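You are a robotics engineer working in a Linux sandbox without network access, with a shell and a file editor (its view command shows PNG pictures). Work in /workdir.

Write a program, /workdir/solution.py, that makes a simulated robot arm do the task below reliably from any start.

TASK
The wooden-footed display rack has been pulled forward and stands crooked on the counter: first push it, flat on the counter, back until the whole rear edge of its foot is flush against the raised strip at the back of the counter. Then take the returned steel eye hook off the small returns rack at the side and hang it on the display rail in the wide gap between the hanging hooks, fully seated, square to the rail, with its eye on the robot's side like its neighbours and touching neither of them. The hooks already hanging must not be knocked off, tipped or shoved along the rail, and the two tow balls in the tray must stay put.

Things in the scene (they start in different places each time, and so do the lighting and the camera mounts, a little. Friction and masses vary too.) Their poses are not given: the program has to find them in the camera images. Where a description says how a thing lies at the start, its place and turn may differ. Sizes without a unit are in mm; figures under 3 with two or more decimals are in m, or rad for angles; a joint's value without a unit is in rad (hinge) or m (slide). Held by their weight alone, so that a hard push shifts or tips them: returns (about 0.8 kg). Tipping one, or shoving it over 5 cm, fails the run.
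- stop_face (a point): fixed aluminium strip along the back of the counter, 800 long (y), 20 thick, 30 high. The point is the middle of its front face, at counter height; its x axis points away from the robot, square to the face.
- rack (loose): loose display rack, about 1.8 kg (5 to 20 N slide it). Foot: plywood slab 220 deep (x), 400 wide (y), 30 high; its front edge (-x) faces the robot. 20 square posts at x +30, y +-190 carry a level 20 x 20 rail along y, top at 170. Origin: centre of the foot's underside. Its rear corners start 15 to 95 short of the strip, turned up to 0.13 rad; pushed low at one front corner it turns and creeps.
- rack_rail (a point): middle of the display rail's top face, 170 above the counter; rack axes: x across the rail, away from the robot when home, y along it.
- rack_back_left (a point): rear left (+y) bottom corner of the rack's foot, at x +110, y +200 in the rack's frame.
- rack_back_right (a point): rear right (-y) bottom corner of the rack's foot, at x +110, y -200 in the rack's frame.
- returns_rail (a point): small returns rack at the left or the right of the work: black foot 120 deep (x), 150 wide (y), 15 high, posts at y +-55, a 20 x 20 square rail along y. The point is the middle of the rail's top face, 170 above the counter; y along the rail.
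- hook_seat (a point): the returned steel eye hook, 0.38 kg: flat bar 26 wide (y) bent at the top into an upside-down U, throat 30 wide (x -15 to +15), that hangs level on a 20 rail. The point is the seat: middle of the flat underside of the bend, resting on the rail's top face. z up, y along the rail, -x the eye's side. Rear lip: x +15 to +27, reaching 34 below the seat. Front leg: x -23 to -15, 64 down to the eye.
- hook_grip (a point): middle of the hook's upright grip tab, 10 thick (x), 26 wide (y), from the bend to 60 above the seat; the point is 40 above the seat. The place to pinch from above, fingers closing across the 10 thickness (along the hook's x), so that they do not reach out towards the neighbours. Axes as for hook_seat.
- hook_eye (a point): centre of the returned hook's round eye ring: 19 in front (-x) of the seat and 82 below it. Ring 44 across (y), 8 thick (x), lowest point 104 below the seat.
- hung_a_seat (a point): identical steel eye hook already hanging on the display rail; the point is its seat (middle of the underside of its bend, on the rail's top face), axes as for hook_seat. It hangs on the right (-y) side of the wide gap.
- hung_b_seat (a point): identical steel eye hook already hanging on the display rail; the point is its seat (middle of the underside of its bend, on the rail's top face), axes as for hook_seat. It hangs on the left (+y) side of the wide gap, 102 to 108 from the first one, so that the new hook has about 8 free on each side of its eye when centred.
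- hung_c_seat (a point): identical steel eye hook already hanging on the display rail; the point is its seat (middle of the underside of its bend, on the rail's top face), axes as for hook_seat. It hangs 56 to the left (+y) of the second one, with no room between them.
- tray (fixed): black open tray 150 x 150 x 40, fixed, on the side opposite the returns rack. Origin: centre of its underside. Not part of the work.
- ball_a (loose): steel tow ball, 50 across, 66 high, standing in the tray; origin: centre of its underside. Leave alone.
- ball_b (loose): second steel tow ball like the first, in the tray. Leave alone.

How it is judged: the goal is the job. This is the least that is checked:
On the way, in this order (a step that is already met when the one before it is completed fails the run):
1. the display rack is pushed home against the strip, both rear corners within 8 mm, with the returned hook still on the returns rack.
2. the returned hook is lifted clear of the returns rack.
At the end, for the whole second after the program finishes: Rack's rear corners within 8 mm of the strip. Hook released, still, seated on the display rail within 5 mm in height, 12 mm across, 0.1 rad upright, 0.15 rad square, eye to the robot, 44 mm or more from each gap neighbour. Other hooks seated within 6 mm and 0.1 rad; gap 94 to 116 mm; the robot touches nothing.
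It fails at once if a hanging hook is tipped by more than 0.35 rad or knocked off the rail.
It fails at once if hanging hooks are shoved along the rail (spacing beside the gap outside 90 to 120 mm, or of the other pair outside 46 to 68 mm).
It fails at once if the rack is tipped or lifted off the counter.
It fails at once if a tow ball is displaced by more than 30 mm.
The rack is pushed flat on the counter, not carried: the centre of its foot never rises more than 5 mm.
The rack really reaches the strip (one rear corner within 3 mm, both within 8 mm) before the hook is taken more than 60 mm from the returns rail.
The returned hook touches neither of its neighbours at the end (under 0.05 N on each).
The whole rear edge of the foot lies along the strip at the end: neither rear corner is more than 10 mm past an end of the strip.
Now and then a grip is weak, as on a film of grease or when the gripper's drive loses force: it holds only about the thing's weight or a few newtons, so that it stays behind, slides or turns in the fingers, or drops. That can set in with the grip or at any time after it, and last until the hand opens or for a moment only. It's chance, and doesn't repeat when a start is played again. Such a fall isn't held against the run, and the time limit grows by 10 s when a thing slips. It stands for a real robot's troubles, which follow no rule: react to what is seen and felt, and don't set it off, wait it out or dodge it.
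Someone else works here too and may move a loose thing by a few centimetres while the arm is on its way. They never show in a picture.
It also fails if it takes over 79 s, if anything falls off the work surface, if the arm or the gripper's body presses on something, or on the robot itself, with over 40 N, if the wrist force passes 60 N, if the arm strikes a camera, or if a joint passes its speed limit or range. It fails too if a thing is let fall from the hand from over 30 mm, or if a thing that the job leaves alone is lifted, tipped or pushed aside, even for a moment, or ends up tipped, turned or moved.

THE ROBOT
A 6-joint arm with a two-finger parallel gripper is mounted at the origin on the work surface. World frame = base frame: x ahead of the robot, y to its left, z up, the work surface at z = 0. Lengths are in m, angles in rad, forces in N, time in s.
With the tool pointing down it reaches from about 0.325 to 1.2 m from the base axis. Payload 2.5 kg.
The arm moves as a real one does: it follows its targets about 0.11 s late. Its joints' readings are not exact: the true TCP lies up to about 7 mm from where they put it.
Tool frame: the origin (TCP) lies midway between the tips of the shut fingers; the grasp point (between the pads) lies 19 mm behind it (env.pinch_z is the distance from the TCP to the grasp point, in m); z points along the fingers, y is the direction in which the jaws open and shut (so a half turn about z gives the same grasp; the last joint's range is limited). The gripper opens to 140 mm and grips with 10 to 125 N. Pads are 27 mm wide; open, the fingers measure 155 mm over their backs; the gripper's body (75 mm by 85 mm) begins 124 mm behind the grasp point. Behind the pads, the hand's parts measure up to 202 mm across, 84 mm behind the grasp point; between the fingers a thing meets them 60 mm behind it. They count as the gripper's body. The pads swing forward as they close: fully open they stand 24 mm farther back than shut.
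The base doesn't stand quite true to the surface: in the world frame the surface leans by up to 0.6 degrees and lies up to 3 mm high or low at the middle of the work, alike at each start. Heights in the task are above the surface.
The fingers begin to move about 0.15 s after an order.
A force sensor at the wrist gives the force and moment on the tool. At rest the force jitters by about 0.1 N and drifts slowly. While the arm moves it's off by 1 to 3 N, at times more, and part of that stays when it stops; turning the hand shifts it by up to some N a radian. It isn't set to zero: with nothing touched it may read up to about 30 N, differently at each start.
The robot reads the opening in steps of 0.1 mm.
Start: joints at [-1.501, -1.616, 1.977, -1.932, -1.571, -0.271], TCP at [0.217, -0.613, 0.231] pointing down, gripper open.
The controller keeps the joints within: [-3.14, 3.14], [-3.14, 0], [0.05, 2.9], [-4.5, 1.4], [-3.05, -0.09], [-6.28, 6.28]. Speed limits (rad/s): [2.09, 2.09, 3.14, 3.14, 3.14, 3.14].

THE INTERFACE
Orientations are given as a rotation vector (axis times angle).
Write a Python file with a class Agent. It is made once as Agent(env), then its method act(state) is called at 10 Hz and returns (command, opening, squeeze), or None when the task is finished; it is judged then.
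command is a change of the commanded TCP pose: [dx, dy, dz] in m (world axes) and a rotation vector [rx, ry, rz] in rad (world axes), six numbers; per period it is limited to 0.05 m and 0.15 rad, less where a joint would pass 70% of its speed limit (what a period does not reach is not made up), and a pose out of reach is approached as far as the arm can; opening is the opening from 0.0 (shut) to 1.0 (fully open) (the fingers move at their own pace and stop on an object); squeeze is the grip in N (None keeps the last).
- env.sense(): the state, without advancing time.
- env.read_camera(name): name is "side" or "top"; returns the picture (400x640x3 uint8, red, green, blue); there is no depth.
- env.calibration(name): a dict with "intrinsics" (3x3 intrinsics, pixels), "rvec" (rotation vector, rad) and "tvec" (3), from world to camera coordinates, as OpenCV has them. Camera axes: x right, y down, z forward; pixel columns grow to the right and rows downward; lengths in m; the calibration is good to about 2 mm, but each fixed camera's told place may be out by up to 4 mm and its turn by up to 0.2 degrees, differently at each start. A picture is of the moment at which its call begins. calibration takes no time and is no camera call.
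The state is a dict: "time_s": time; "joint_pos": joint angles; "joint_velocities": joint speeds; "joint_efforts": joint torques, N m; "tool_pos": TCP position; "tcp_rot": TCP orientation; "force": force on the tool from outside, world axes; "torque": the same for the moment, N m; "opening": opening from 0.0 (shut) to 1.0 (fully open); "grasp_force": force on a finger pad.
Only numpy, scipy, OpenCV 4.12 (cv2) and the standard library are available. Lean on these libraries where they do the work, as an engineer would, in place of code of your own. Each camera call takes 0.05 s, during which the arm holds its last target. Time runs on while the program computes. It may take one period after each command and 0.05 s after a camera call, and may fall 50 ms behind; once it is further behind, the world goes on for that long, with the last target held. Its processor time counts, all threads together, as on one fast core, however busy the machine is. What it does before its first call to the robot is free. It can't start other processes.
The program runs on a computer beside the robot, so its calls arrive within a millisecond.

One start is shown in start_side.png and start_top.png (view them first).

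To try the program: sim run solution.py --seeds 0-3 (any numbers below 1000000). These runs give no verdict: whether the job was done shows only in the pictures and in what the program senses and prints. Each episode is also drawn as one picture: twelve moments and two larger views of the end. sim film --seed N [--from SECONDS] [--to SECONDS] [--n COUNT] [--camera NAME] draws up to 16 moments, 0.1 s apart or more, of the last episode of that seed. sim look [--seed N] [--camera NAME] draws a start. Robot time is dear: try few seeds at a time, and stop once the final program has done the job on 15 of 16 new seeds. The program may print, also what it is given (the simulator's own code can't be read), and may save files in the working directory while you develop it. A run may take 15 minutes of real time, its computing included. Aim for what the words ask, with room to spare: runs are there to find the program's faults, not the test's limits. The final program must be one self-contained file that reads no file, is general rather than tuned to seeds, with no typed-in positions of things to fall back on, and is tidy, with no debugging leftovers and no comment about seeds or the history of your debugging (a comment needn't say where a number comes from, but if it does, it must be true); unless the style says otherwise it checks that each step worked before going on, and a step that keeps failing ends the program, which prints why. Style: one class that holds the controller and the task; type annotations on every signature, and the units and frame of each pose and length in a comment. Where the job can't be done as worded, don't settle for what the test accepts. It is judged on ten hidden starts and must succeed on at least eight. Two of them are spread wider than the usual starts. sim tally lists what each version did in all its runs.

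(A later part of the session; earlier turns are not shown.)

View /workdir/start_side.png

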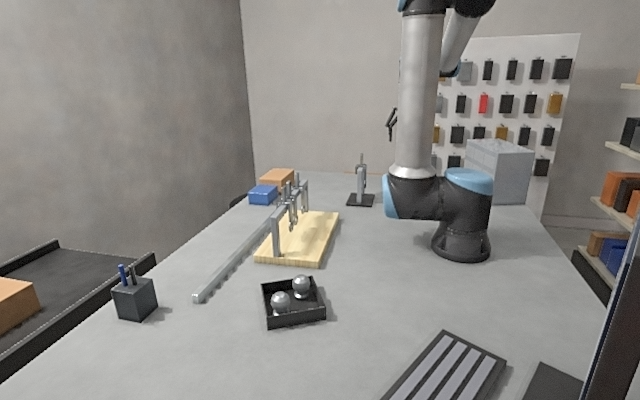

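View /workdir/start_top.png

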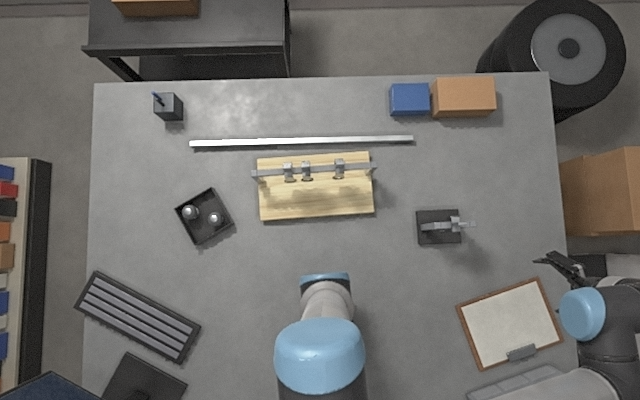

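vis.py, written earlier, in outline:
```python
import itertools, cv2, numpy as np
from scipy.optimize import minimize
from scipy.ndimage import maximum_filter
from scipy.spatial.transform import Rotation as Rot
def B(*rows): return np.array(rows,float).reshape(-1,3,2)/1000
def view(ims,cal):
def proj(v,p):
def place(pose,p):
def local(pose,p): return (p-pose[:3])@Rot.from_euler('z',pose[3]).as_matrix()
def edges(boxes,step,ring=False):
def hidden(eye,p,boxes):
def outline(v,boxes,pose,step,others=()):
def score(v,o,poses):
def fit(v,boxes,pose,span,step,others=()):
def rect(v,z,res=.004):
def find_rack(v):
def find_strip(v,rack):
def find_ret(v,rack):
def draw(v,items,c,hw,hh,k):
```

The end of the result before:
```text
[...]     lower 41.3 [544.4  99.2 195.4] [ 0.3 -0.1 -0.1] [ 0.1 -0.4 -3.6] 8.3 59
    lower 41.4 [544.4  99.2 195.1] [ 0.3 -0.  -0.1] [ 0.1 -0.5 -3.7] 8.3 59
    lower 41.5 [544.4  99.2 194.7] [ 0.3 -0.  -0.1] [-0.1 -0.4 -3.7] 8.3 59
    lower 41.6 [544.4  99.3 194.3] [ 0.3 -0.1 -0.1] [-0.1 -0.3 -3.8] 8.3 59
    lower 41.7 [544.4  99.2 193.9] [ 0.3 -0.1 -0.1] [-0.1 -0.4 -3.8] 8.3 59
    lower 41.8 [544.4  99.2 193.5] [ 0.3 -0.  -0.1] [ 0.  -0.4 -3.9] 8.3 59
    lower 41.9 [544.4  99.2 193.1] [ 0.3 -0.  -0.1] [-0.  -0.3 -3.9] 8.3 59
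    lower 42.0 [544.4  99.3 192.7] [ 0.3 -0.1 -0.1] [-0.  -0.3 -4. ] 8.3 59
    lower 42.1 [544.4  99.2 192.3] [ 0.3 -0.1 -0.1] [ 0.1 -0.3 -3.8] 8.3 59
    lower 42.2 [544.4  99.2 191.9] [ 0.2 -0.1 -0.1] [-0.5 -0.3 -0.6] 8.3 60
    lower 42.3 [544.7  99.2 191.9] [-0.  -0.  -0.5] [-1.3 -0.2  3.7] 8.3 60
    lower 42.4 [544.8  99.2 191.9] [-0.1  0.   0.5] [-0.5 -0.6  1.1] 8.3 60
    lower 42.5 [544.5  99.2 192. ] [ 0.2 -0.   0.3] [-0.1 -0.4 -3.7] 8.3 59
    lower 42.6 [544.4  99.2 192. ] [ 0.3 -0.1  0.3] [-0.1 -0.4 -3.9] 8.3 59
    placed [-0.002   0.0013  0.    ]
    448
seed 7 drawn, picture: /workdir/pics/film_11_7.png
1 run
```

```bash
cd /workdir; cat > v3.py <<'E'
import pickle,sys
from vis import *
log,shots=pickle.load(open(sys.argv[1],'rb'))
o=[]
for d in shots[2:]:
    row=[]
    for c in('top','side'):
        v=view(d[c],d[c+'_cal']); p=d['st']['tool_pos']-[0,0,.03]
        if d['name']=='end': p=shots[-3]['st']['tool_pos']
        u=proj(v,p); im=cv2.getRectSubPix(v['im'].astype(np.uint8),(110,130),tuple(np.round(u)+.5))
        im=cv2.resize(im,None,fx=3,fy=3,interpolation=cv2.INTER_CUBIC); cv2.putText(im,d['name'],(5,20),0,.7,(255,255,0),2); o.append(im)
cv2.imwrite('a.png',grid(o,6))
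E
python3 v3.py data/e_448.pkl
```

View /workdir/a.png

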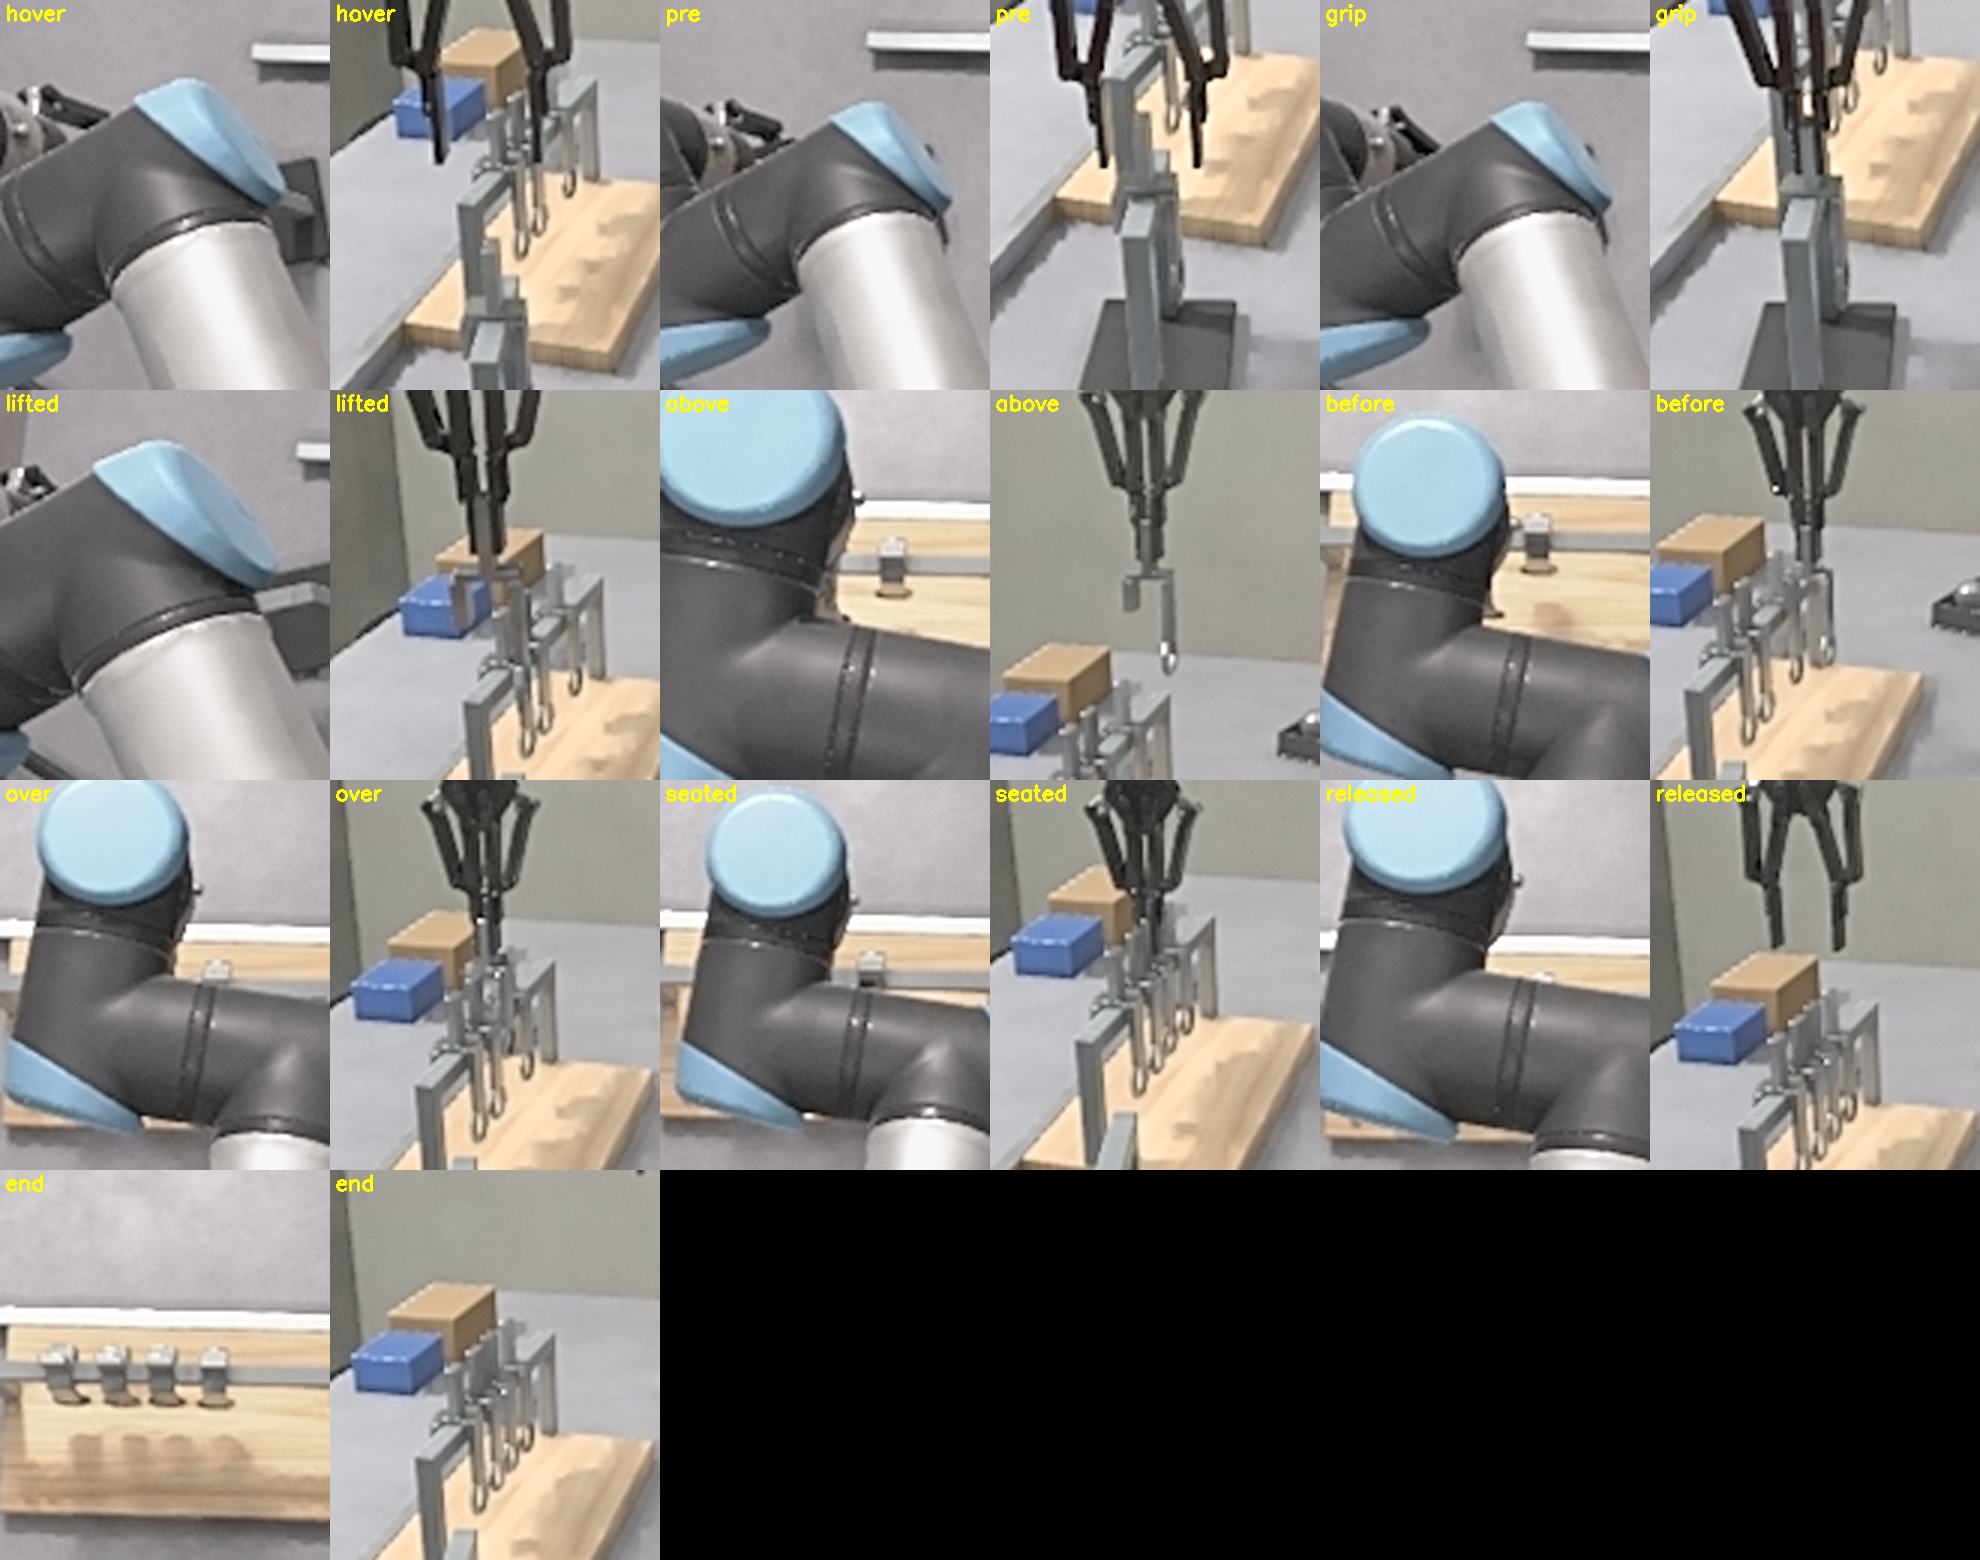

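```bash
cd /workdir; cat > solution.py <<'E'
"""Push the display rack home, then hang the returned eye hook in the gap on its rail.

Lengths are in m, angles in rad, forces in N. Unless a comment says otherwise, positions are in
the world (robot base) frame. A `Pose` is (x, y, z, yaw) of an upright thing in the world frame.
Things are located by fitting the edges of box models to the pictures.
"""
import itertools
from typing import Any, Generator, Optional, Sequence

import cv2
import numpy as np
from scipy.interpolate import BPoly
from scipy.ndimage import maximum_filter
from scipy.spatial.transform import Rotation

Array = np.ndarray
Pose = np.ndarray
View = dict[str, Array]
Command = tuple[Array, float, float]
Steps = Generator[Command, None, Any]
Outline = tuple[Array, Array, Array]
Placed = Sequence[tuple[Array, Pose]]

# Models: boxes as (x, y, z) ranges in the thing's own frame, written in mm and held in m.
RACK = 1e-3 * np.array([[(-110, 110), (-200, 200), (0, 30)], [(20, 40), (-200, 200), (150, 170)],
                        [(20, 40), (-200, -180), (30, 150)], [(20, 40), (180, 200), (30, 150)]])
RETURNS = 1e-3 * np.array([[(-60, 60), (-75, 75), (0, 15)], [(-10, 10), (-65, 65), (150, 170)],
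                           [(-10, 10), (-65, -45), (15, 150)], [(-10, 10), (45, 65), (15, 150)]])
HOOK = 1e-3 * np.array([[(-23, 27), (-13, 13), (0, 8)], [(-5, 5), (-13, 13), (8, 60)],
                        [(15, 27), (-13, 13), (-34, 0)], [(-23, -15), (-13, 13), (-64, 0)]])
STRIP = 1e-3 * np.array([[(0, 20), (-400, 400), (0, 30)]])
EYE_CENTRE = np.array([-0.019, 0.0, -0.082])  # m, hook frame
EYE_RADIUS, EYE_WIRE = 0.018, 0.004  # m, radii of the ring's centre line and of its wire
REAR_CORNERS = np.array([[0.11, 0.2, 0.0], [0.11, -0.2, 0.0]])  # m, rack frame
FOOT_DEPTH = 0.22  # m
RAIL_X, RAIL_Z = 0.03, 0.17  # m, rack frame; the returns rail is as high
GRIP_Z = 0.04  # m, grip point above the hook's seat

# The hand and its motion.
PERIOD = 0.1  # s
FULL_OPENING, TAB_OPENING = 0.14, 0.06  # m, between the pads
PAD_HALF_WIDTH = 0.0135  # m
PUSH_Z = 0.016 - 0.024  # m, TCP height that puts the open fingertips halfway up the foot
TRAVEL_Z = 0.275  # m, TCP height that clears the hooks' tabs
SURVEY_X = 0.31  # m, with the TCP this near the base the top camera sees all the work
LIFT = 0.072  # m, carrying height of the seat above the rails
SQUEEZE = 60.0  # N
HOME_FORCE = 28.0  # N, more than it takes to slide the rack

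# Acceptance of what is seen.
HOME_GAP = 0.004  # m, rear corner to strip
CENTRED = 0.003  # m, hook to the middle of the gap
MOVED = 0.005  # m, a thing has been moved between two looks
ATTEMPTS = 4

UP = np.array([0.0, 0.0, 1.0])


class Agent:
    """Looks, does the next step that is still undone, and looks again until the job is done."""

    def __init__(self, env: Any) -> None:
        cv2.setNumThreads(1)
        self.env = env
        self.state: dict[str, Any] = {}
        self.pos = np.zeros(3)  # m, commanded TCP position
        self.rot = Rotation.identity()  # commanded TCP orientation, world frame
        self.opening = FULL_OPENING  # m, commanded
        self.offset = np.zeros(3)  # m, from where the top camera sees a thing to where it is felt
        self.edge_cache: dict[tuple[int, float], tuple[Array, Array]] = {}
        self.steps = self._task()

    def act(self, state: dict[str, Any]) -> Optional[Command]:
        self.state = state
        try:
            return next(self.steps, None)
        except RuntimeError as error:
            print(f"Stopped: {error}")
            return None

    # ------------------------------------------------------------------ task

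    def _task(self) -> Steps:
        self._adopt_measured_pose()
        tries = {"push the rack home": 0, "hang the hook": 0, "centre the hook": 0}
        top = self._look("top")
        strip = self._find_strip(top, self._find_rack(top))
        released = None  # m, TCP position at which the hook was let go on the display rail
        doubted = None  # Pose of the returned hook when it last seemed to have moved
        while True:
            rack = self._find_rack(top)
            if self._corner_gaps(rack, strip).max() > HOME_GAP:
                self._count(tries, "push the rack home")
                yield from self._push_home(rack, strip)
            else:
                gap = self._find_gap(top, rack)
                hung = None if released is None else self._find_hung_hook(top, rack, gap)
                if hung is None:
                    self._count(tries, "hang the hook")
                    returns = self._find_returns(top, rack)
                    hook = self._find_returned_hook(top, returns)
                    sure = doubted is not None and np.linalg.norm(hook - doubted) < MOVED
                    undisturbed = yield from self._approach_hook(top, returns, hook, rack)
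                    doubted = None if undisturbed else hook
                    if undisturbed or sure:
                        released = yield from self._transfer(hook, gap)
                else:
                    error = self._to_local(gap, hung[:3])[1]  # m, along the rail
                    if abs(error) <= CENTRED:
                        self._check_along_strip(rack, strip)
                        print(f"Done: the hook hangs {1e3 * error:+.1f} mm from the gap's middle.")
                        return
                    self._count(tries, "centre the hook")
                    released = yield from self._recentre(released, gap, error)
            yield from self._withdraw()
            top = self._look("top")

    @staticmethod
    def _count(tries: dict[str, int], step: str) -> None:
        tries[step] += 1
        if tries[step] > ATTEMPTS:
            raise RuntimeError(f"could not {step} in {ATTEMPTS} attempts")

    def _corner_gaps(self, rack: Pose, strip: Pose) -> Array:
        """Distances (m) of the foot's left and right rear corners from the strip's face."""
        return -self._to_local(strip, self._to_world(rack, REAR_CORNERS))[:, 0]

    def _check_along_strip(self, rack: Pose, strip: Pose) -> None:
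        along = self._to_local(strip, self._to_world(rack, REAR_CORNERS))[:, 1]  # m, strip frame
        if np.abs(along).max() > STRIP[0, 1, 1] + 0.005:
            raise RuntimeError("the hook is hung, but the rack sticks out past the strip's end")

    def _push_home(self, rack: Pose, strip: Pose) -> Steps:
        """Push the foot's front edge with both open fingers, which also squares it to the strip."""
        ahead = self._axes(strip)[0]
        self.opening = FULL_OPENING
        for _ in range(ATTEMPTS):
            fingers = self._to_world(rack, np.array([[-0.11, 0.075, 0.0], [-0.11, -0.075, 0.0]]))
            front = self._to_local(strip, fingers)  # m, strip frame
            x = front[:, 0].min() - PAD_HALF_WIDTH - 0.025  # m, strip frame
            y = self._to_local(strip, rack[:3])[1]  # m, strip frame
            start = self._to_world(strip, np.array([[x, y, PUSH_Z]]))[0]
            above = start + 0.045 * UP
            via = [np.r_[p[:2], 0.32] for p in (self.pos, start, start)] if self.pos[2] > 0.1 else []
            yield from self._move([*via, above], self._pushing_hand(start, strip))
            seen, rack = rack, self._find_rack(self._look("top"))
            if np.linalg.norm(rack[:2] - seen[:2]) + 0.075 * abs(rack[3] - seen[3]) < MOVED:
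                break
        else:
            raise RuntimeError("the rack does not stay in one place")
        yield from self._move([start], speed=0.12)

        home = self._to_world(strip, np.array([[-FOOT_DEPTH - PAD_HALF_WIDTH, y, PUSH_Z]]))[0]
        aim = self._to_world(strip, np.array([[0.0, np.clip(y, -0.19, 0.19) - y, 0.0]]))[0]
        course = home + aim - strip[:3] - start  # m, slants if the foot would overhang the strip
        course /= course @ ahead
        zero, speed = self.state["force"], 0.0
        while (left := (home - self.pos) @ ahead) > -0.025:
            force = self.state["force"] - zero
            if -force @ ahead > HOME_FORCE:
                if left < 0.02:
                    felt = (self.state["tool_pos"] - home) @ ahead
                    self.offset = felt * ahead
                break
            speed = min(speed + 0.015, np.clip(3.0 * (left - 0.014), 0.006, 0.05))
            # Yielding upwards keeps the pads from pressing the foot onto the counter.
            rise = 6e-6 * (force[2] - 1.0)
            target = self.pos + speed * PERIOD * course + rise * UP
            yield self._command(target, self._pushing_hand(target, strip))
        yield self._command(self.state["tool_pos"] - 0.003 * ahead)
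        yield from self._move([self.pos - 0.015 * ahead], settle=False)

    def _pushing_hand(self, pos: Array, strip: Pose) -> Rotation:
        """Jaws along the strip; at a TCP position (m) near the base the wrist leans outwards."""
        lean = np.clip((0.3 - np.hypot(*pos[:2])) / 0.36, 0.0, 0.2)
        return Rotation.from_rotvec(lean * self._axes(strip)[1]) * self._hand(strip[3] + np.pi / 2)

    def _withdraw(self) -> Steps:
        """Raise the hand and draw it back out of the top camera's view of the work."""
        high = np.r_[self.pos[:2], TRAVEL_Z]
        back = np.array([SURVEY_X, self.pos[1], TRAVEL_Z])
        if self.pos[2] > 0.1:
            yield from self._move([high], speed=0.15, settle=False)
        yield from self._move([back])

    def _approach_hook(self, top: View, returns: Pose, hook: Pose, rack: Pose) -> Steps:
        """Hover over the returned hook; return whether it and the rack are still where they were."""
        # On the robot's left the arm hides the returns rack from above, but the side camera is near.
        camera = "side" if returns[1] > 0 else "top"
        before = self._track_returned_hook(top if camera == "top" else self._look(camera), returns)
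        self.opening = TAB_OPENING
        yield from self._move([np.r_[(hook[:3] + self.offset)[:2], TRAVEL_Z]], self._hand(hook[3]))
        top = self._look("top")
        after = self._track_returned_hook(top if camera == "top" else self._look(camera), returns)
        rack_now = self._fit(top, RACK, rack, (0.04, 0.04, 0.0, 0.0), 0.02)[0]
        return max(np.linalg.norm(after[:2] - before[:2]),
                   np.linalg.norm(rack_now[:2] - rack[:2])) < MOVED

    def _transfer(self, hook: Pose, gap: Pose) -> Steps:
        """Take the hook to the gap; return the TCP position (m) of its release, or None."""
        to_tcp = self.offset + (GRIP_Z - self.env.pinch_z) * UP  # m, from a seat to the TCP
        grip, seated = hook[:3] + to_tcp, gap[:3] + to_tcp
        if not (yield from self._grip(grip)):
            return None
        across = self._axes(gap)[0]
        before_gap = seated + LIFT * UP - 0.075 * across
        out = grip + LIFT * UP - 0.07 * self._axes(hook)[0]
        out[0] = min(out[0], before_gap[0])
        # The hook travels low, in front of both rails and never over the other hooks.
        legs = [([grip + LIFT * UP], None, 0.1), ([out], None, 0.15),
                ([np.r_[out[0], before_gap[1:]], before_gap], self._hand(gap[3]), 0.28),
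                ([seated + LIFT * UP - 0.012 * across], None, 0.12)]
        for index, (path, rot, speed) in enumerate(legs):
            yield from self._move(path, rot, speed, settle=index == len(legs) - 1)
            if not self._holding():
                print("The hook slipped out of the fingers.")
                self.opening = TAB_OPENING
                return None
        if (yield from self._feel(seated + LIFT * UP, 0.015)):
            yield from self._move([self.pos - 0.004 * across])
        yield from self._move([self.pos - (LIFT - 0.045) * UP], speed=0.06)
        return (yield from self._seat(seated[2], across))

    def _recentre(self, released: Array, gap: Pose, error: float) -> Steps:
        """Take the hook again where it was released (m) and shift it back by error (m)."""
        across, along, _ = self._axes(gap)
        self.opening = TAB_OPENING
        yield from self._move([np.r_[released[:2], TRAVEL_Z]], self._hand(gap[3]))
        if not (yield from self._grip(released)):
            return released
        yield from self._move([released + 0.005 * UP])
        yield from self._move([self.pos - error * along], speed=0.03)
        return (yield from self._seat(released[2], across))

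    def _grip(self, grip: Array) -> Steps:
        """Come down to a TCP position (m) and pinch the tab; return whether it is held."""
        yield from self._move([grip + 0.012 * UP], speed=0.1)
        if (yield from self._feel(grip, 0.02)):
            yield from self._move([self.pos + 0.008 * UP])
        for opening in (0.036, 0.026, 0.018, 0.011, 0.0):
            self.opening = opening
            yield from self._wait(1)
        yield from self._wait(3)
        if self._holding():
            return True
        print("The fingers did not close on the tab.")
        self.opening = TAB_OPENING
        yield from self._wait(5)
        return False

    def _holding(self) -> bool:
        return 0.005 < self.state["opening"] * FULL_OPENING < 0.014

    def _seat(self, height: float, across: Array) -> Steps:
        """Lower the hook onto the rail, expected at a TCP height (m), and let go of it.

        Returns the TCP position (m) at which the tab can be taken again.
        """
        for _ in range(ATTEMPTS):
            touched = yield from self._feel(np.r_[self.pos[:2], height - 0.012], 0.012)
            if not touched or self.pos[2] < height + 0.027:
                break
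            # Stopped this high, the lip has met the rail's top: the hook is too near the robot.
            yield from self._move([self.pos + 0.003 * UP], settle=False)
            yield from self._move([self.pos + 0.003 * across])
        if self._holding() and not touched:
            raise RuntimeError("the hook finds no rail to rest on")
        released = np.r_[self.pos[:2], height]
        for opening in (0.012, 0.02, *[TAB_OPENING] * 4):
            self.opening = opening
            yield from self._wait(1)
        return released

    # ---------------------------------------------------------------- motion

    @staticmethod
    def _hand(yaw: float) -> Rotation:
        """Tool pointing down, its jaws closing along the direction yaw (rad, world frame)."""
        return Rotation.from_euler("xz", [np.pi, yaw - np.pi / 2])

    def _adopt_measured_pose(self) -> None:
        self.pos = np.array(self.state["tool_pos"])
        self.rot = Rotation.from_rotvec(self.state["tcp_rot"])

    def _command(self, pos: Array, rot: Optional[Rotation] = None) -> Command:
        """The command that takes the TCP's target to pos (m) and rot."""
        rot = self.rot if rot is None else rot
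        change = np.r_[pos - self.pos, (rot * self.rot.inv()).as_rotvec()]
        self.pos, self.rot = np.array(pos), rot
        return change, self.opening / FULL_OPENING, SQUEEZE

    def _wait(self, periods: int) -> Steps:
        for _ in range(periods):
            yield self._command(self.pos)

    def _move(self, path: Sequence[Array], rot: Optional[Rotation] = None, speed: float = 0.32,
              settle: bool = True) -> Steps:
        """Follow the Bezier curve with these control points (m) at a peak speed (m/s)."""
        first = self.rot
        rot = first if rot is None else rot
        turn = (rot * first.inv()).as_rotvec()
        curve = BPoly(np.array([self.pos, *path])[:, None], [0, 1])
        knots = np.linspace(0, 1, 50)
        arc = np.r_[0, np.cumsum(np.linalg.norm(np.diff(curve(knots), axis=0), axis=1) + 1e-9)]
        duration = np.pi / 2 * max(arc[-1] / speed, np.linalg.norm(turn) / 1.1, np.sqrt(arc[-1]))
        count = max(3, int(np.ceil(duration / PERIOD)))
        for share in 0.5 - 0.5 * np.cos(np.pi * np.arange(1, count + 1) / count):
            yield self._command(curve(np.interp(share * arc[-1], arc, knots)),
                                Rotation.from_rotvec(share * turn) * first)
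        if settle:
            yield from self._wait(2)
            # What the joints' speed limits cut off a command is not made up by the arm.
            if np.linalg.norm(self.state["tool_pos"] - self.pos) > 0.002:
                yield from self._wait(2)
                self._adopt_measured_pose()
                yield from self._move(path[-1:], rot, speed, settle=False)
                yield from self._wait(2)

    def _feel(self, target: Array, speed: float, limit: float = 2.5) -> Steps:
        """Creep to target (m) at speed (m/s); stop and return True on a resistance of limit (N)."""
        zero, start = self.state["force"], self.pos
        distance = np.linalg.norm(target - start)
        direction = (target - start) / distance
        count = int(np.ceil(distance / (speed * PERIOD)))
        for index in range(1, count + 2):
            yield self._command(start + min(index / count, 1.0) * (target - start))
            if (zero - self.state["force"]) @ direction > limit:
                yield self._command(self.pos + (self.state["tool_pos"] - self.pos) @ direction * direction)
                return True
        return False

    # -------------------------------------------------------- finding things

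    def _find_rack(self, top: View) -> Pose:
        """The wood-coloured patch of the foot's size, refined by the rack's edges."""
        picture, points = self._plan(top, RACK[0, 2, 1])
        red, green, blue = cv2.split(picture + 1)
        wood = ((red - blue > 0.2 * red) & (green - blue > 0.12 * red)).astype(np.uint8)
        count, labels = cv2.connectedComponents(
            cv2.morphologyEx(wood, cv2.MORPH_CLOSE, np.ones((11, 11), np.uint8)))
        boxes = [cv2.minAreaRect(points[labels == k, :2].astype(np.float32)) for k in range(1, count)]
        misfit = [np.abs(np.sort(size) - (0.22, 0.4)).sum() for _, size, _ in boxes]
        if min(misfit, default=1.0) > 0.12:
            raise RuntimeError("cannot see the display rack")
        centre, _, angle = boxes[np.argmin(misfit)]
        guess = np.array([*centre, 0.0, np.radians((angle + 45) % 90 - 45)])
        reach = 0.006 + min(misfit) / 2
        return self._fit(top, RACK, guess, (reach, reach, 0.0, 0.03), 0.008)[0]

    def _find_strip(self, top: View, rack: Pose) -> Pose:
        """The long bar behind the rack: first its line, then its ends."""
        guess = np.array([rack[0] + 0.19, rack[1], 0.0, 0.0])
        line = self._fit(top, STRIP, guess, (0.085, 0.0, 0.0, 0.12), 0.03)[0]
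        ends = self._fit(top, STRIP, line, (0.0, 0.25, 0.0, 0.0), 0.008)[0]
        strip, score = self._fit(top, STRIP, ends, (0.003, 0.003, 0.0, 0.005), 0.008)
        if score < 0.6:
            raise RuntimeError("cannot see the strip")
        return strip

    def _find_gap(self, top: View, rack: Pose) -> Pose:
        """The seat midway between the two hooks beside the wide gap."""
        along = 1e-3 * np.arange(-180, 180)  # m, rack frame
        seats = np.c_[self._to_world(rack, np.c_[0 * along + RAIL_X, along, 0 * along + RAIL_Z]),
                      0 * along + rack[3]]
        score = np.concatenate([
            self._score(top, self._outline(top, HOOK, part[10], 0.003, [(RACK, rack)]), part)
            for part in np.split(seats, 18)])
        patterns = np.array([(a, a + wide, a + wide + 56) for wide in range(98, 113)
                             for a in range(len(along) - wide - 56)])  # indices, 1 mm apart
        best = patterns[score[patterns].sum(axis=1).argmax()]
        fits = [self._fit(top, HOOK, seats[k], (0.003, 0.003, 0.0, 0.0), 0.003, [(RACK, rack)])
                for k in best[:2]]
        if min(quality for _, quality in fits) < 0.4:
            raise RuntimeError("cannot see the hooks beside the gap")
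        middle = np.mean([self._to_local(rack, pose[:3])[1] for pose, _ in fits])
        return np.r_[self._to_world(rack, np.array([[RAIL_X, middle, RAIL_Z]]))[0], rack[3]]

    def _find_hung_hook(self, top: View, rack: Pose, gap: Pose) -> Optional[Pose]:
        hook, score = self._fit(top, HOOK, gap, (0.006, 0.018, 0.0, 0.0), 0.003, [(RACK, rack)])
        return hook if score > 0.55 else None

    def _find_returns(self, top: View, rack: Pose) -> Pose:
        """Of the dark patches beside the rack, the one that fits the returns rack best."""
        picture, points = self._plan(top, RETURNS[0, 2, 1])
        light = np.log(picture.mean(axis=2) + 5)
        darkness = cv2.blur(light, (45, 39)) - cv2.blur(light, (35, 29))
        x, y = points[..., 0], points[..., 1]
        darkness[(abs(y - rack[1]) < 0.24) | (abs(y) > 0.72) | (x > rack[0] + 0.2) | (x < 0.3)] = 0
        peaks = (darkness == maximum_filter(darkness, 25)) & (darkness > 0.02)
        shifts = np.mgrid[-12:13, -12:13, :1, :1].reshape(4, -1).T * 0.004  # m
        fits = []
        for point in points[peaks][np.argsort(-darkness[peaks])[:5]]:
            guesses = []
            for yaw in np.arange(-0.54, 0.55, 0.06):
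                pose = np.array([*point[:2], 0.0, yaw])
                score = self._score(top, self._outline(top, RETURNS, pose, 0.02), pose + shifts)
                guesses.append((pose + shifts[score.argmax()], score.max()))
            guess = max(guesses, key=lambda fit: fit[1])[0]
            fits.append(self._fit(top, RETURNS, guess, (0.003, 0.003, 0.0, 0.04), 0.004))
        returns, score = max(fits, key=lambda fit: fit[1], default=(rack, 0.0))
        if score < 0.7:
            raise RuntimeError("cannot see the returns rack")
        return returns

    def _fit_returned_hook(self, view: View, returns: Pose) -> tuple[Pose, float]:
        return self._fit(view, HOOK, returns + np.r_[RAIL_Z * UP, 0.0], (0.003, 0.04, 0.0, 0.0),
                         0.003, [(RETURNS, returns)])

    def _find_returned_hook(self, top: View, returns: Pose) -> Pose:
        hook, score = self._fit_returned_hook(top, returns)
        if score < 0.45:
            raise RuntimeError("the hook is on neither rail")
        return hook

    def _track_returned_hook(self, view: View, returns: Pose) -> Pose:
        """The hook in this view, with the returns rack sought near its last known pose."""
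        near = self._fit(view, RETURNS, returns, (0.045, 0.045, 0.0, 0.08), 0.012)[0]
        near = self._fit(view, RETURNS, near, (0.003, 0.003, 0.0, 0.03), 0.004)[0]
        return self._fit_returned_hook(view, near)[0]

    # ---------------------------------------------------------- model fitting

    def _look(self, camera: str) -> View:
        """A picture, its brightness and colour gradients, and the camera's projection and place."""
        picture = np.mean([self.env.read_camera(camera) for _ in range(2)], axis=0, dtype=np.float32)
        calibration = self.env.calibration(camera)
        rotation = Rotation.from_rotvec(np.ravel(calibration["rvec"])).as_matrix()
        shift = np.ravel(calibration["tvec"])
        channels = cv2.transform(picture, np.array([[1 / 3, 1 / 3, 1 / 3], [1.5, 0.0, -1.5]]))
        channels /= np.median(channels[120:300, 180:460, 0])
        gradient = np.dstack([cv2.Scharr(channels, -1, 1, 0), cv2.Scharr(channels, -1, 0, 1)]) / 32
        return {"picture": picture, "gradient": gradient, "eye": -rotation.T @ shift,
                "projection": calibration["intrinsics"] @ np.c_[rotation, shift]}

    def _plan(self, view: View, height: float) -> tuple[Array, Array]:
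        """The picture resampled on a 4 mm grid at a height (m), and the grid's points (m)."""
        x, y = np.mgrid[0.22:1.0:0.004, -0.8:0.8:0.004]
        points = np.dstack([x, y, np.full_like(x, height)])
        pixels = self._project(view, points).astype(np.float32)
        return cv2.remap(view["picture"], pixels, None, cv2.INTER_LINEAR), points

    @staticmethod
    def _project(view: View, points: Array) -> Array:
        """Pixel coordinates of world points (m)."""
        rays = points @ view["projection"][:, :3].T + view["projection"][:, 3]
        return rays[..., :2] / rays[..., 2:]

    @staticmethod
    def _axes(pose: Pose) -> Array:
        """A thing's x, y and z axes as rows, in the world frame."""
        return Rotation.from_euler("z", pose[3]).as_matrix().T

    def _to_local(self, pose: Pose, points: Array) -> Array:
        """World points (m) in a thing's frame."""
        return (points - pose[:3]) @ self._axes(pose).T

    @staticmethod
    def _to_world(poses: Pose, points: Array) -> Array:
        """A thing's points (m, its own frame) in the world, for one pose or a stack of poses."""
        x, y, z, yaw = np.moveaxis(poses, -1, 0)[..., None]
        cos, sin = np.cos(yaw), np.sin(yaw)
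        return np.stack([x + cos * points[:, 0] - sin * points[:, 1],
                         y + sin * points[:, 0] + cos * points[:, 1], z + points[:, 2]], axis=-1)

    def _edges(self, model: Array, spacing: float) -> tuple[Array, Array]:
        """Points (m, model frame) at a spacing (m) along a model's edges, and their tangents."""
        key = (id(model), spacing)
        if key not in self.edge_cache:
            points, tangents = [], []
            for box, axis, i, j in itertools.product(model, range(3), range(2), range(2)):
                (low, high), second, third = np.roll(box, -axis, axis=0)
                count = max(1, round((high - low) / spacing))
                for share in (np.arange(count) + 0.5) / count:
                    points.append(np.roll([low + share * (high - low), second[i], third[j]], axis))
                    tangents.append(np.eye(3)[axis])
            points, tangents = np.array(points), np.array(tangents)
            # Where boxes join flush there is no edge: an even number of quadrants is solid there.
            real = np.zeros(len(points), bool)
            for i, j in itertools.product((-3e-4, 3e-4), repeat=2):
                probe = (points + i * np.roll(tangents, 1, 1) + j * np.roll(tangents, 2, 1))[:, None]
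                real ^= ((probe > model[..., 0]) & (probe < model[..., 1])).all(axis=2).any(axis=1)
            self.edge_cache[key] = points[real], tangents[real]
        return self.edge_cache[key]

    @staticmethod
    def _hidden(eye: Array, points: Array, model: Array) -> Array:
        """Which points the model's boxes hide from the eye (both in m, model frame)."""
        rays = (eye - points + 1e-9)[:, None]
        low = (model[..., 0] + 3e-4 - points[:, None]) / rays
        high = (model[..., 1] - 3e-4 - points[:, None]) / rays
        enter, leave = np.minimum(low, high).max(axis=2), np.maximum(low, high).min(axis=2)
        return (np.maximum(enter, 0) < leave).any(axis=1)

    def _outline(self, view: View, model: Array, pose: Pose, spacing: float,
                 others: Placed = ()) -> Outline:
        """Visible edge points (m, model frame), their normals in the picture and their weights."""
        points, tangents = self._edges(model, spacing)
        if model is HOOK:
            angle = np.arange(0, 2 * np.pi, spacing / (EYE_RADIUS + EYE_WIRE))
            ring = EYE_CENTRE + EYE_RADIUS * np.c_[0 * angle, np.cos(angle), np.sin(angle)]
            round_ring = np.c_[0 * angle, -np.sin(angle), np.cos(angle)]
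            rim = np.cross(round_ring, self._to_local(pose, view["eye"]) - ring)
            rim *= EYE_WIRE / np.linalg.norm(rim, axis=1, keepdims=True)
            points = np.vstack([points, ring + rim, ring - rim])
            tangents = np.vstack([tangents, round_ring, round_ring])
        world = self._to_world(pose, points)
        seen = ~np.any([self._hidden(self._to_local(at, view["eye"]), self._to_local(at, world), boxes)
                        for boxes, at in [(model, pose), *others]], axis=0)
        run = (self._project(view, self._to_world(pose, points + 1e-3 * tangents))
               - self._project(view, world))[seen]
        length = np.linalg.norm(run, axis=1)
        normals = (run[:, ::-1] * (-1, 1) / length[:, None]).astype(np.float32)
        return points[seen], normals, length / length.sum()

    def _score(self, view: View, outline: Outline, poses: Array) -> Array:
        """For each pose, how much the picture changes across the outline rather than along it."""
        points, normals, weights = outline
        pixels = self._project(view, self._to_world(poses, points)).astype(np.float32)
        light_u, hue_u, light_v, hue_v = cv2.split(
            cv2.remap(view["gradient"], pixels, None, cv2.INTER_CUBIC))
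        u, v = normals.T
        across = np.hypot(light_u * u + light_v * v, hue_u * u + hue_v * v)
        along = np.hypot(light_u * v - light_v * u, hue_u * v - hue_v * u)
        return (np.log1p(across / 0.04) - 0.5 * np.log1p(along / 0.04)) @ weights

    def _fit(self, view: View, model: Array, pose: Pose, reach: Sequence[float], spacing: float,
             others: Placed = ()) -> tuple[Pose, float]:
        """The best pose within reach (m, m, m, rad; the thing's axes) of pose, and its score."""
        unit = np.array([1.0, 1.0, 1.0, 2 / np.ptp(model[:, 1])])
        counts = np.ceil(np.array(reach) / (0.003 * unit)).astype(int)
        for step in (0.003, 0.001, 0.0003):  # m
            grid = np.mgrid[tuple(slice(-n, n + 1) for n in counts)].reshape(4, -1).T * step * unit
            poses = np.c_[self._to_world(pose, grid[:, :3]), pose[3] + grid[:, 3]]
            score = self._score(view, self._outline(view, model, pose, spacing, others), poses)
            pose, counts = poses[score.argmax()], 3 * (counts > 0)
        return pose, float(score.max())
E
cat > devtail.py <<'E'

import pickle as _pk, os as _os
np.set_printoptions(precision=4,suppress=True,linewidth=200)
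_Base=Agent
class Agent(_Base):
    def __init__(s,env):
        s.log=[];s.shots=[];s.key=None;s.tag='';super().__init__(env)
    def act(s,st):
        s.log.append((s.tag,st,s.pos.copy(),s.opening))
        r=super().act(st)
        if r is None or np.linalg.norm(st['force']-s.log[0][1]['force'])>45 or st['time_s']>77:
            _pk.dump((s.log,s.shots),open('/workdir/data/r_%s.pkl'%s.key,'wb'))
        if r is None:
            f0=s.log[0][1]['force']; pk={}
            for t,q,_,_ in s.log: pk[t]=max(pk.get(t,0),round(float(np.linalg.norm(q['force']-f0))))
            print('key',s.key,'peaks',pk)
        return r
    def _look(s,c):
        v=super()._look(c)
        if s.key is None: s.key='%d_%d'%(v['eye'][0]*1e4,v['eye'][2]*1e4)
        s.shots.append((c,s.tag,s.state,v['picture'].astype(np.float16),s.env.calibration(c))); return v
    def _fit(s,*a):
        r=super()._fit(*a); s.last=r[1]; return r
    def _corner_gaps(s,r,st):
        g=super()._corner_gaps(r,st); print('t%.1f rack'%s.state['time_s'],r,'gaps',np.round(g*1e3,1),'dx %.1f'%(s.offset[0]*1e3)); return g
    def _find_hung_hook(s,t,r,g):
        h=super()._find_hung_hook(t,r,g); print(' hung',None if h is None else np.round(1e3*s._to_local(g,h[:3]),1),'%.2f'%s.last); return h
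    def _fit_returned_hook(s,v,r):
        h=super()._fit_returned_hook(v,r); print(' ret',r,'hook',np.round(1e3*s._to_local(r,h[0][:3])[:2],1),'%.2f'%h[1]); return h
    def _feel(s,t,*a):
        r=yield from super()._feel(t,*a)
        if r: print(' touch in',s.tag,np.round(1e3*(s.pos-t),1))
        return r
def _wrap(n):
    def f(s,*a):
        old=s.tag; s.tag=n; f0=s.state['force']
        r=yield from getattr(_Base,n)(s,*a)
        if n=='_grip': print(' grip dF',np.round(s.state['force']-f0,1),'%.1f %.0f'%(s.state['opening']*140,s.state['grasp_force']))
        s.tag=old; return r
    setattr(Agent,n,f)
for _n in('_push_home','_withdraw','_approach_hook','_transfer','_recentre','_grip','_seat'): _wrap(_n)
E
cat > run.sh <<'E'
cd /workdir; cat solution.py devtail.py > dev.py; sim run dev.py --seeds $1 2>&1 | grep -v '^  printed' | sed 's/(forces smoothed.*limit)//'
E
bash run.sh 0-3
```

```text
seed 0: ran (46.77 s, 1.37 s of it while the program computed)
  peaks : {'wrist_N': 49.45, 'joint_speed': 0.6}
    t0.0 rack [ 0.5282 -0.0063  0.      0.0244] gaps [71.1 61. ] dx 0.0
    t12.8 rack [ 0.5967 -0.009   0.     -0.002 ] gaps [-2.7 -2.2] dx 0.2
     ret [ 0.4203  0.4107  0.     -0.0387] hook [ 0.3 16. ] 1.16
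     ret [ 0.4135  0.4175  0.     -0.0213] hook [-1.3 16.9] 0.97
     ret [ 0.4135  0.4172  0.     -0.0213] hook [-0.3 14.3] 0.97
     grip dF [0.3 0.4 0.9] 8.4 59
     touch in _seat [ 0.   0.  10.6]
    t35.4 rack [ 0.5966 -0.009   0.     -0.0031] gaps [-2.9 -1.9] dx 0.2
     hung [2.3 3.3 0. ] 0.79
     grip dF [0.4 0.  1.5] 8.4 59
     touch in _seat [ 0.   0.  12.2]
    t45.3 rack [ 0.5966 -0.009   0.     -0.0031] gaps [-2.8 -1.9] dx 0.2
     hung [ 2. -1.  0.] 0.74
    Done: the hook hangs -1.0 mm from the gap's middle.
    key 3471_12670 peaks {'': 0, '_push_home': 51, '_withdraw': 4, '_approach_hook': 3, '_grip': 3, '_transfer': 5, '_seat': 7, '_recentre': 4}
seed 1: ran (46.78 s, 1.38 s of it while the program computed)
  peaks : {'wrist_N': 40.4, 'joint_speed': 0.43}
    t0.0 rack [0.5229 0.0971 0.     0.0866] gaps [59.9 25.6] dx 0.0
    t14.2 rack [0.5653 0.088  0.     0.0015] gaps [ 0.  -0.3] dx 7.7
     ret [ 0.5479 -0.3347  0.     -0.12  ] hook [ 1.  -0.3] 0.88
     ret [ 0.5478 -0.3348  0.     -0.12  ] hook [ 1.  -0.3] 0.88
     ret [ 0.5478 -0.335   0.     -0.124 ] hook [1.  2.3] 0.48
     grip dF [-0.2  0.1  1. ] 8.1 59
     touch in _seat [ 0.   0.  13.2]
    t35.6 rack [0.5656 0.088  0.     0.003 ] gaps [ 0.  -0.9] dx 7.7
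     hung [ 3.  -3.7  0. ] 0.86
     grip dF [-0.5  0.4  2.1] 8.1 59
     touch in _seat [ 0.   0.  12.2]
    t45.3 rack [0.5656 0.088  0.     0.003 ] gaps [ 0.  -0.9] dx 7.7
     hung [3.  0.7 0. ] 0.80
    Done: the hook hangs +0.7 mm from the gap's middle.
    key 3321_12897 peaks {'': 0, '_push_home': 39, '_withdraw': 3, '_approach_hook': 3, '_grip': 2, '_transfer': 5, '_seat': 10, '_recentre': 4}
seed 2: ran (34.35 s, 1.45 s of it while the program computed)
  peaks : {'wrist_N': 45.81, 'joint_speed': 0.31}
    t0.0 rack [ 0.4558 -0.0702  0.     -0.0822] gaps [48.4 80.9] dx 0.0
    t12.0 rack [ 0.5214 -0.0606  0.      0.0018] gaps [-0.7 -1.8] dx -2.6
     ret [ 0.5204 -0.4814  0.     -0.1533] hook [ 2.  -0.7] 0.67
     ret [ 0.5202 -0.4814  0.     -0.156 ] hook [ 2.  -0.7] 0.67
     ret [ 0.5201 -0.4813  0.     -0.1533] hook [ 2.4 -0.4] 0.73
     grip dF [ 0.4 -0.1  0.9] 8.3 59
     touch in _seat [ 0.   0.  12.4]
    t32.7 rack [ 0.5213 -0.0604  0.      0.    ] gaps [-1.  -1.3] dx -2.6
     hung [ 3. -2.  0.] 0.88
    Done: the hook hangs -2.0 mm from the gap's middle.
    key 3418_12929 peaks {'': 0, '_push_home': 45, '_withdraw': 2, '_approach_hook': 2, '_grip': 1, '_transfer': 5, '_seat': 14}
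seed 3: ran (46.82 s, 1.42 s of it while the program computed)
  peaks : {'wrist_N': 47.51, 'joint_speed': 0.63}
    t0.0 rack [ 0.5397 -0.063   0.     -0.0079] gaps [50.5 52.9] dx 0.0
    t12.6 rack [ 0.5937 -0.0627  0.     -0.0015] gaps [-2.3 -2.4] dx 2.4
     ret [ 0.393   0.3966  0.     -0.0893] hook [ 3.  -0.3] 0.99
     ret [ 0.3943  0.3989  0.     -0.1027] hook [ 0.3 -1.6] 1.15
     ret [ 0.3942  0.3986  0.     -0.1027] hook [ 0.3 -1.3] 1.16
     grip dF [0.6 0.3 0.8] 8.4 59
     touch in _seat [ 0.   0.  10.8]
    t35.4 rack [ 0.5937 -0.0627  0.     -0.0015] gaps [-2.3 -2.4] dx 2.4
     hung [-0.3  3.3  0. ] 0.91
     grip dF [ 0.1 -0.6  1.5] 8.4 59
     touch in _seat [ 0.   0.  12.1]
    t45.3 rack [ 0.5937 -0.0627  0.     -0.0015] gaps [-2.3 -2.4] dx 2.4
     hung [ 2. -0.  0.] 0.91
    Done: the hook hangs -0.0 mm from the gap's middle.
    key 3550_12941 peaks {'': 0, '_push_home': 47, '_withdraw': 2, '_approach_hook': 2, '_grip': 3, '_transfer': 5, '_seat': 9, '_recentre': 4}
seed 0 drawn, picture: /workdir/pics/film_15_0.png
seed 1 drawn, picture: /workdir/pics/film_15_1.png
seed 2 drawn, picture: /workdir/pics/film_15_2.png
seed 3 drawn, picture: /workdir/pics/film_15_3.png
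4 run
```

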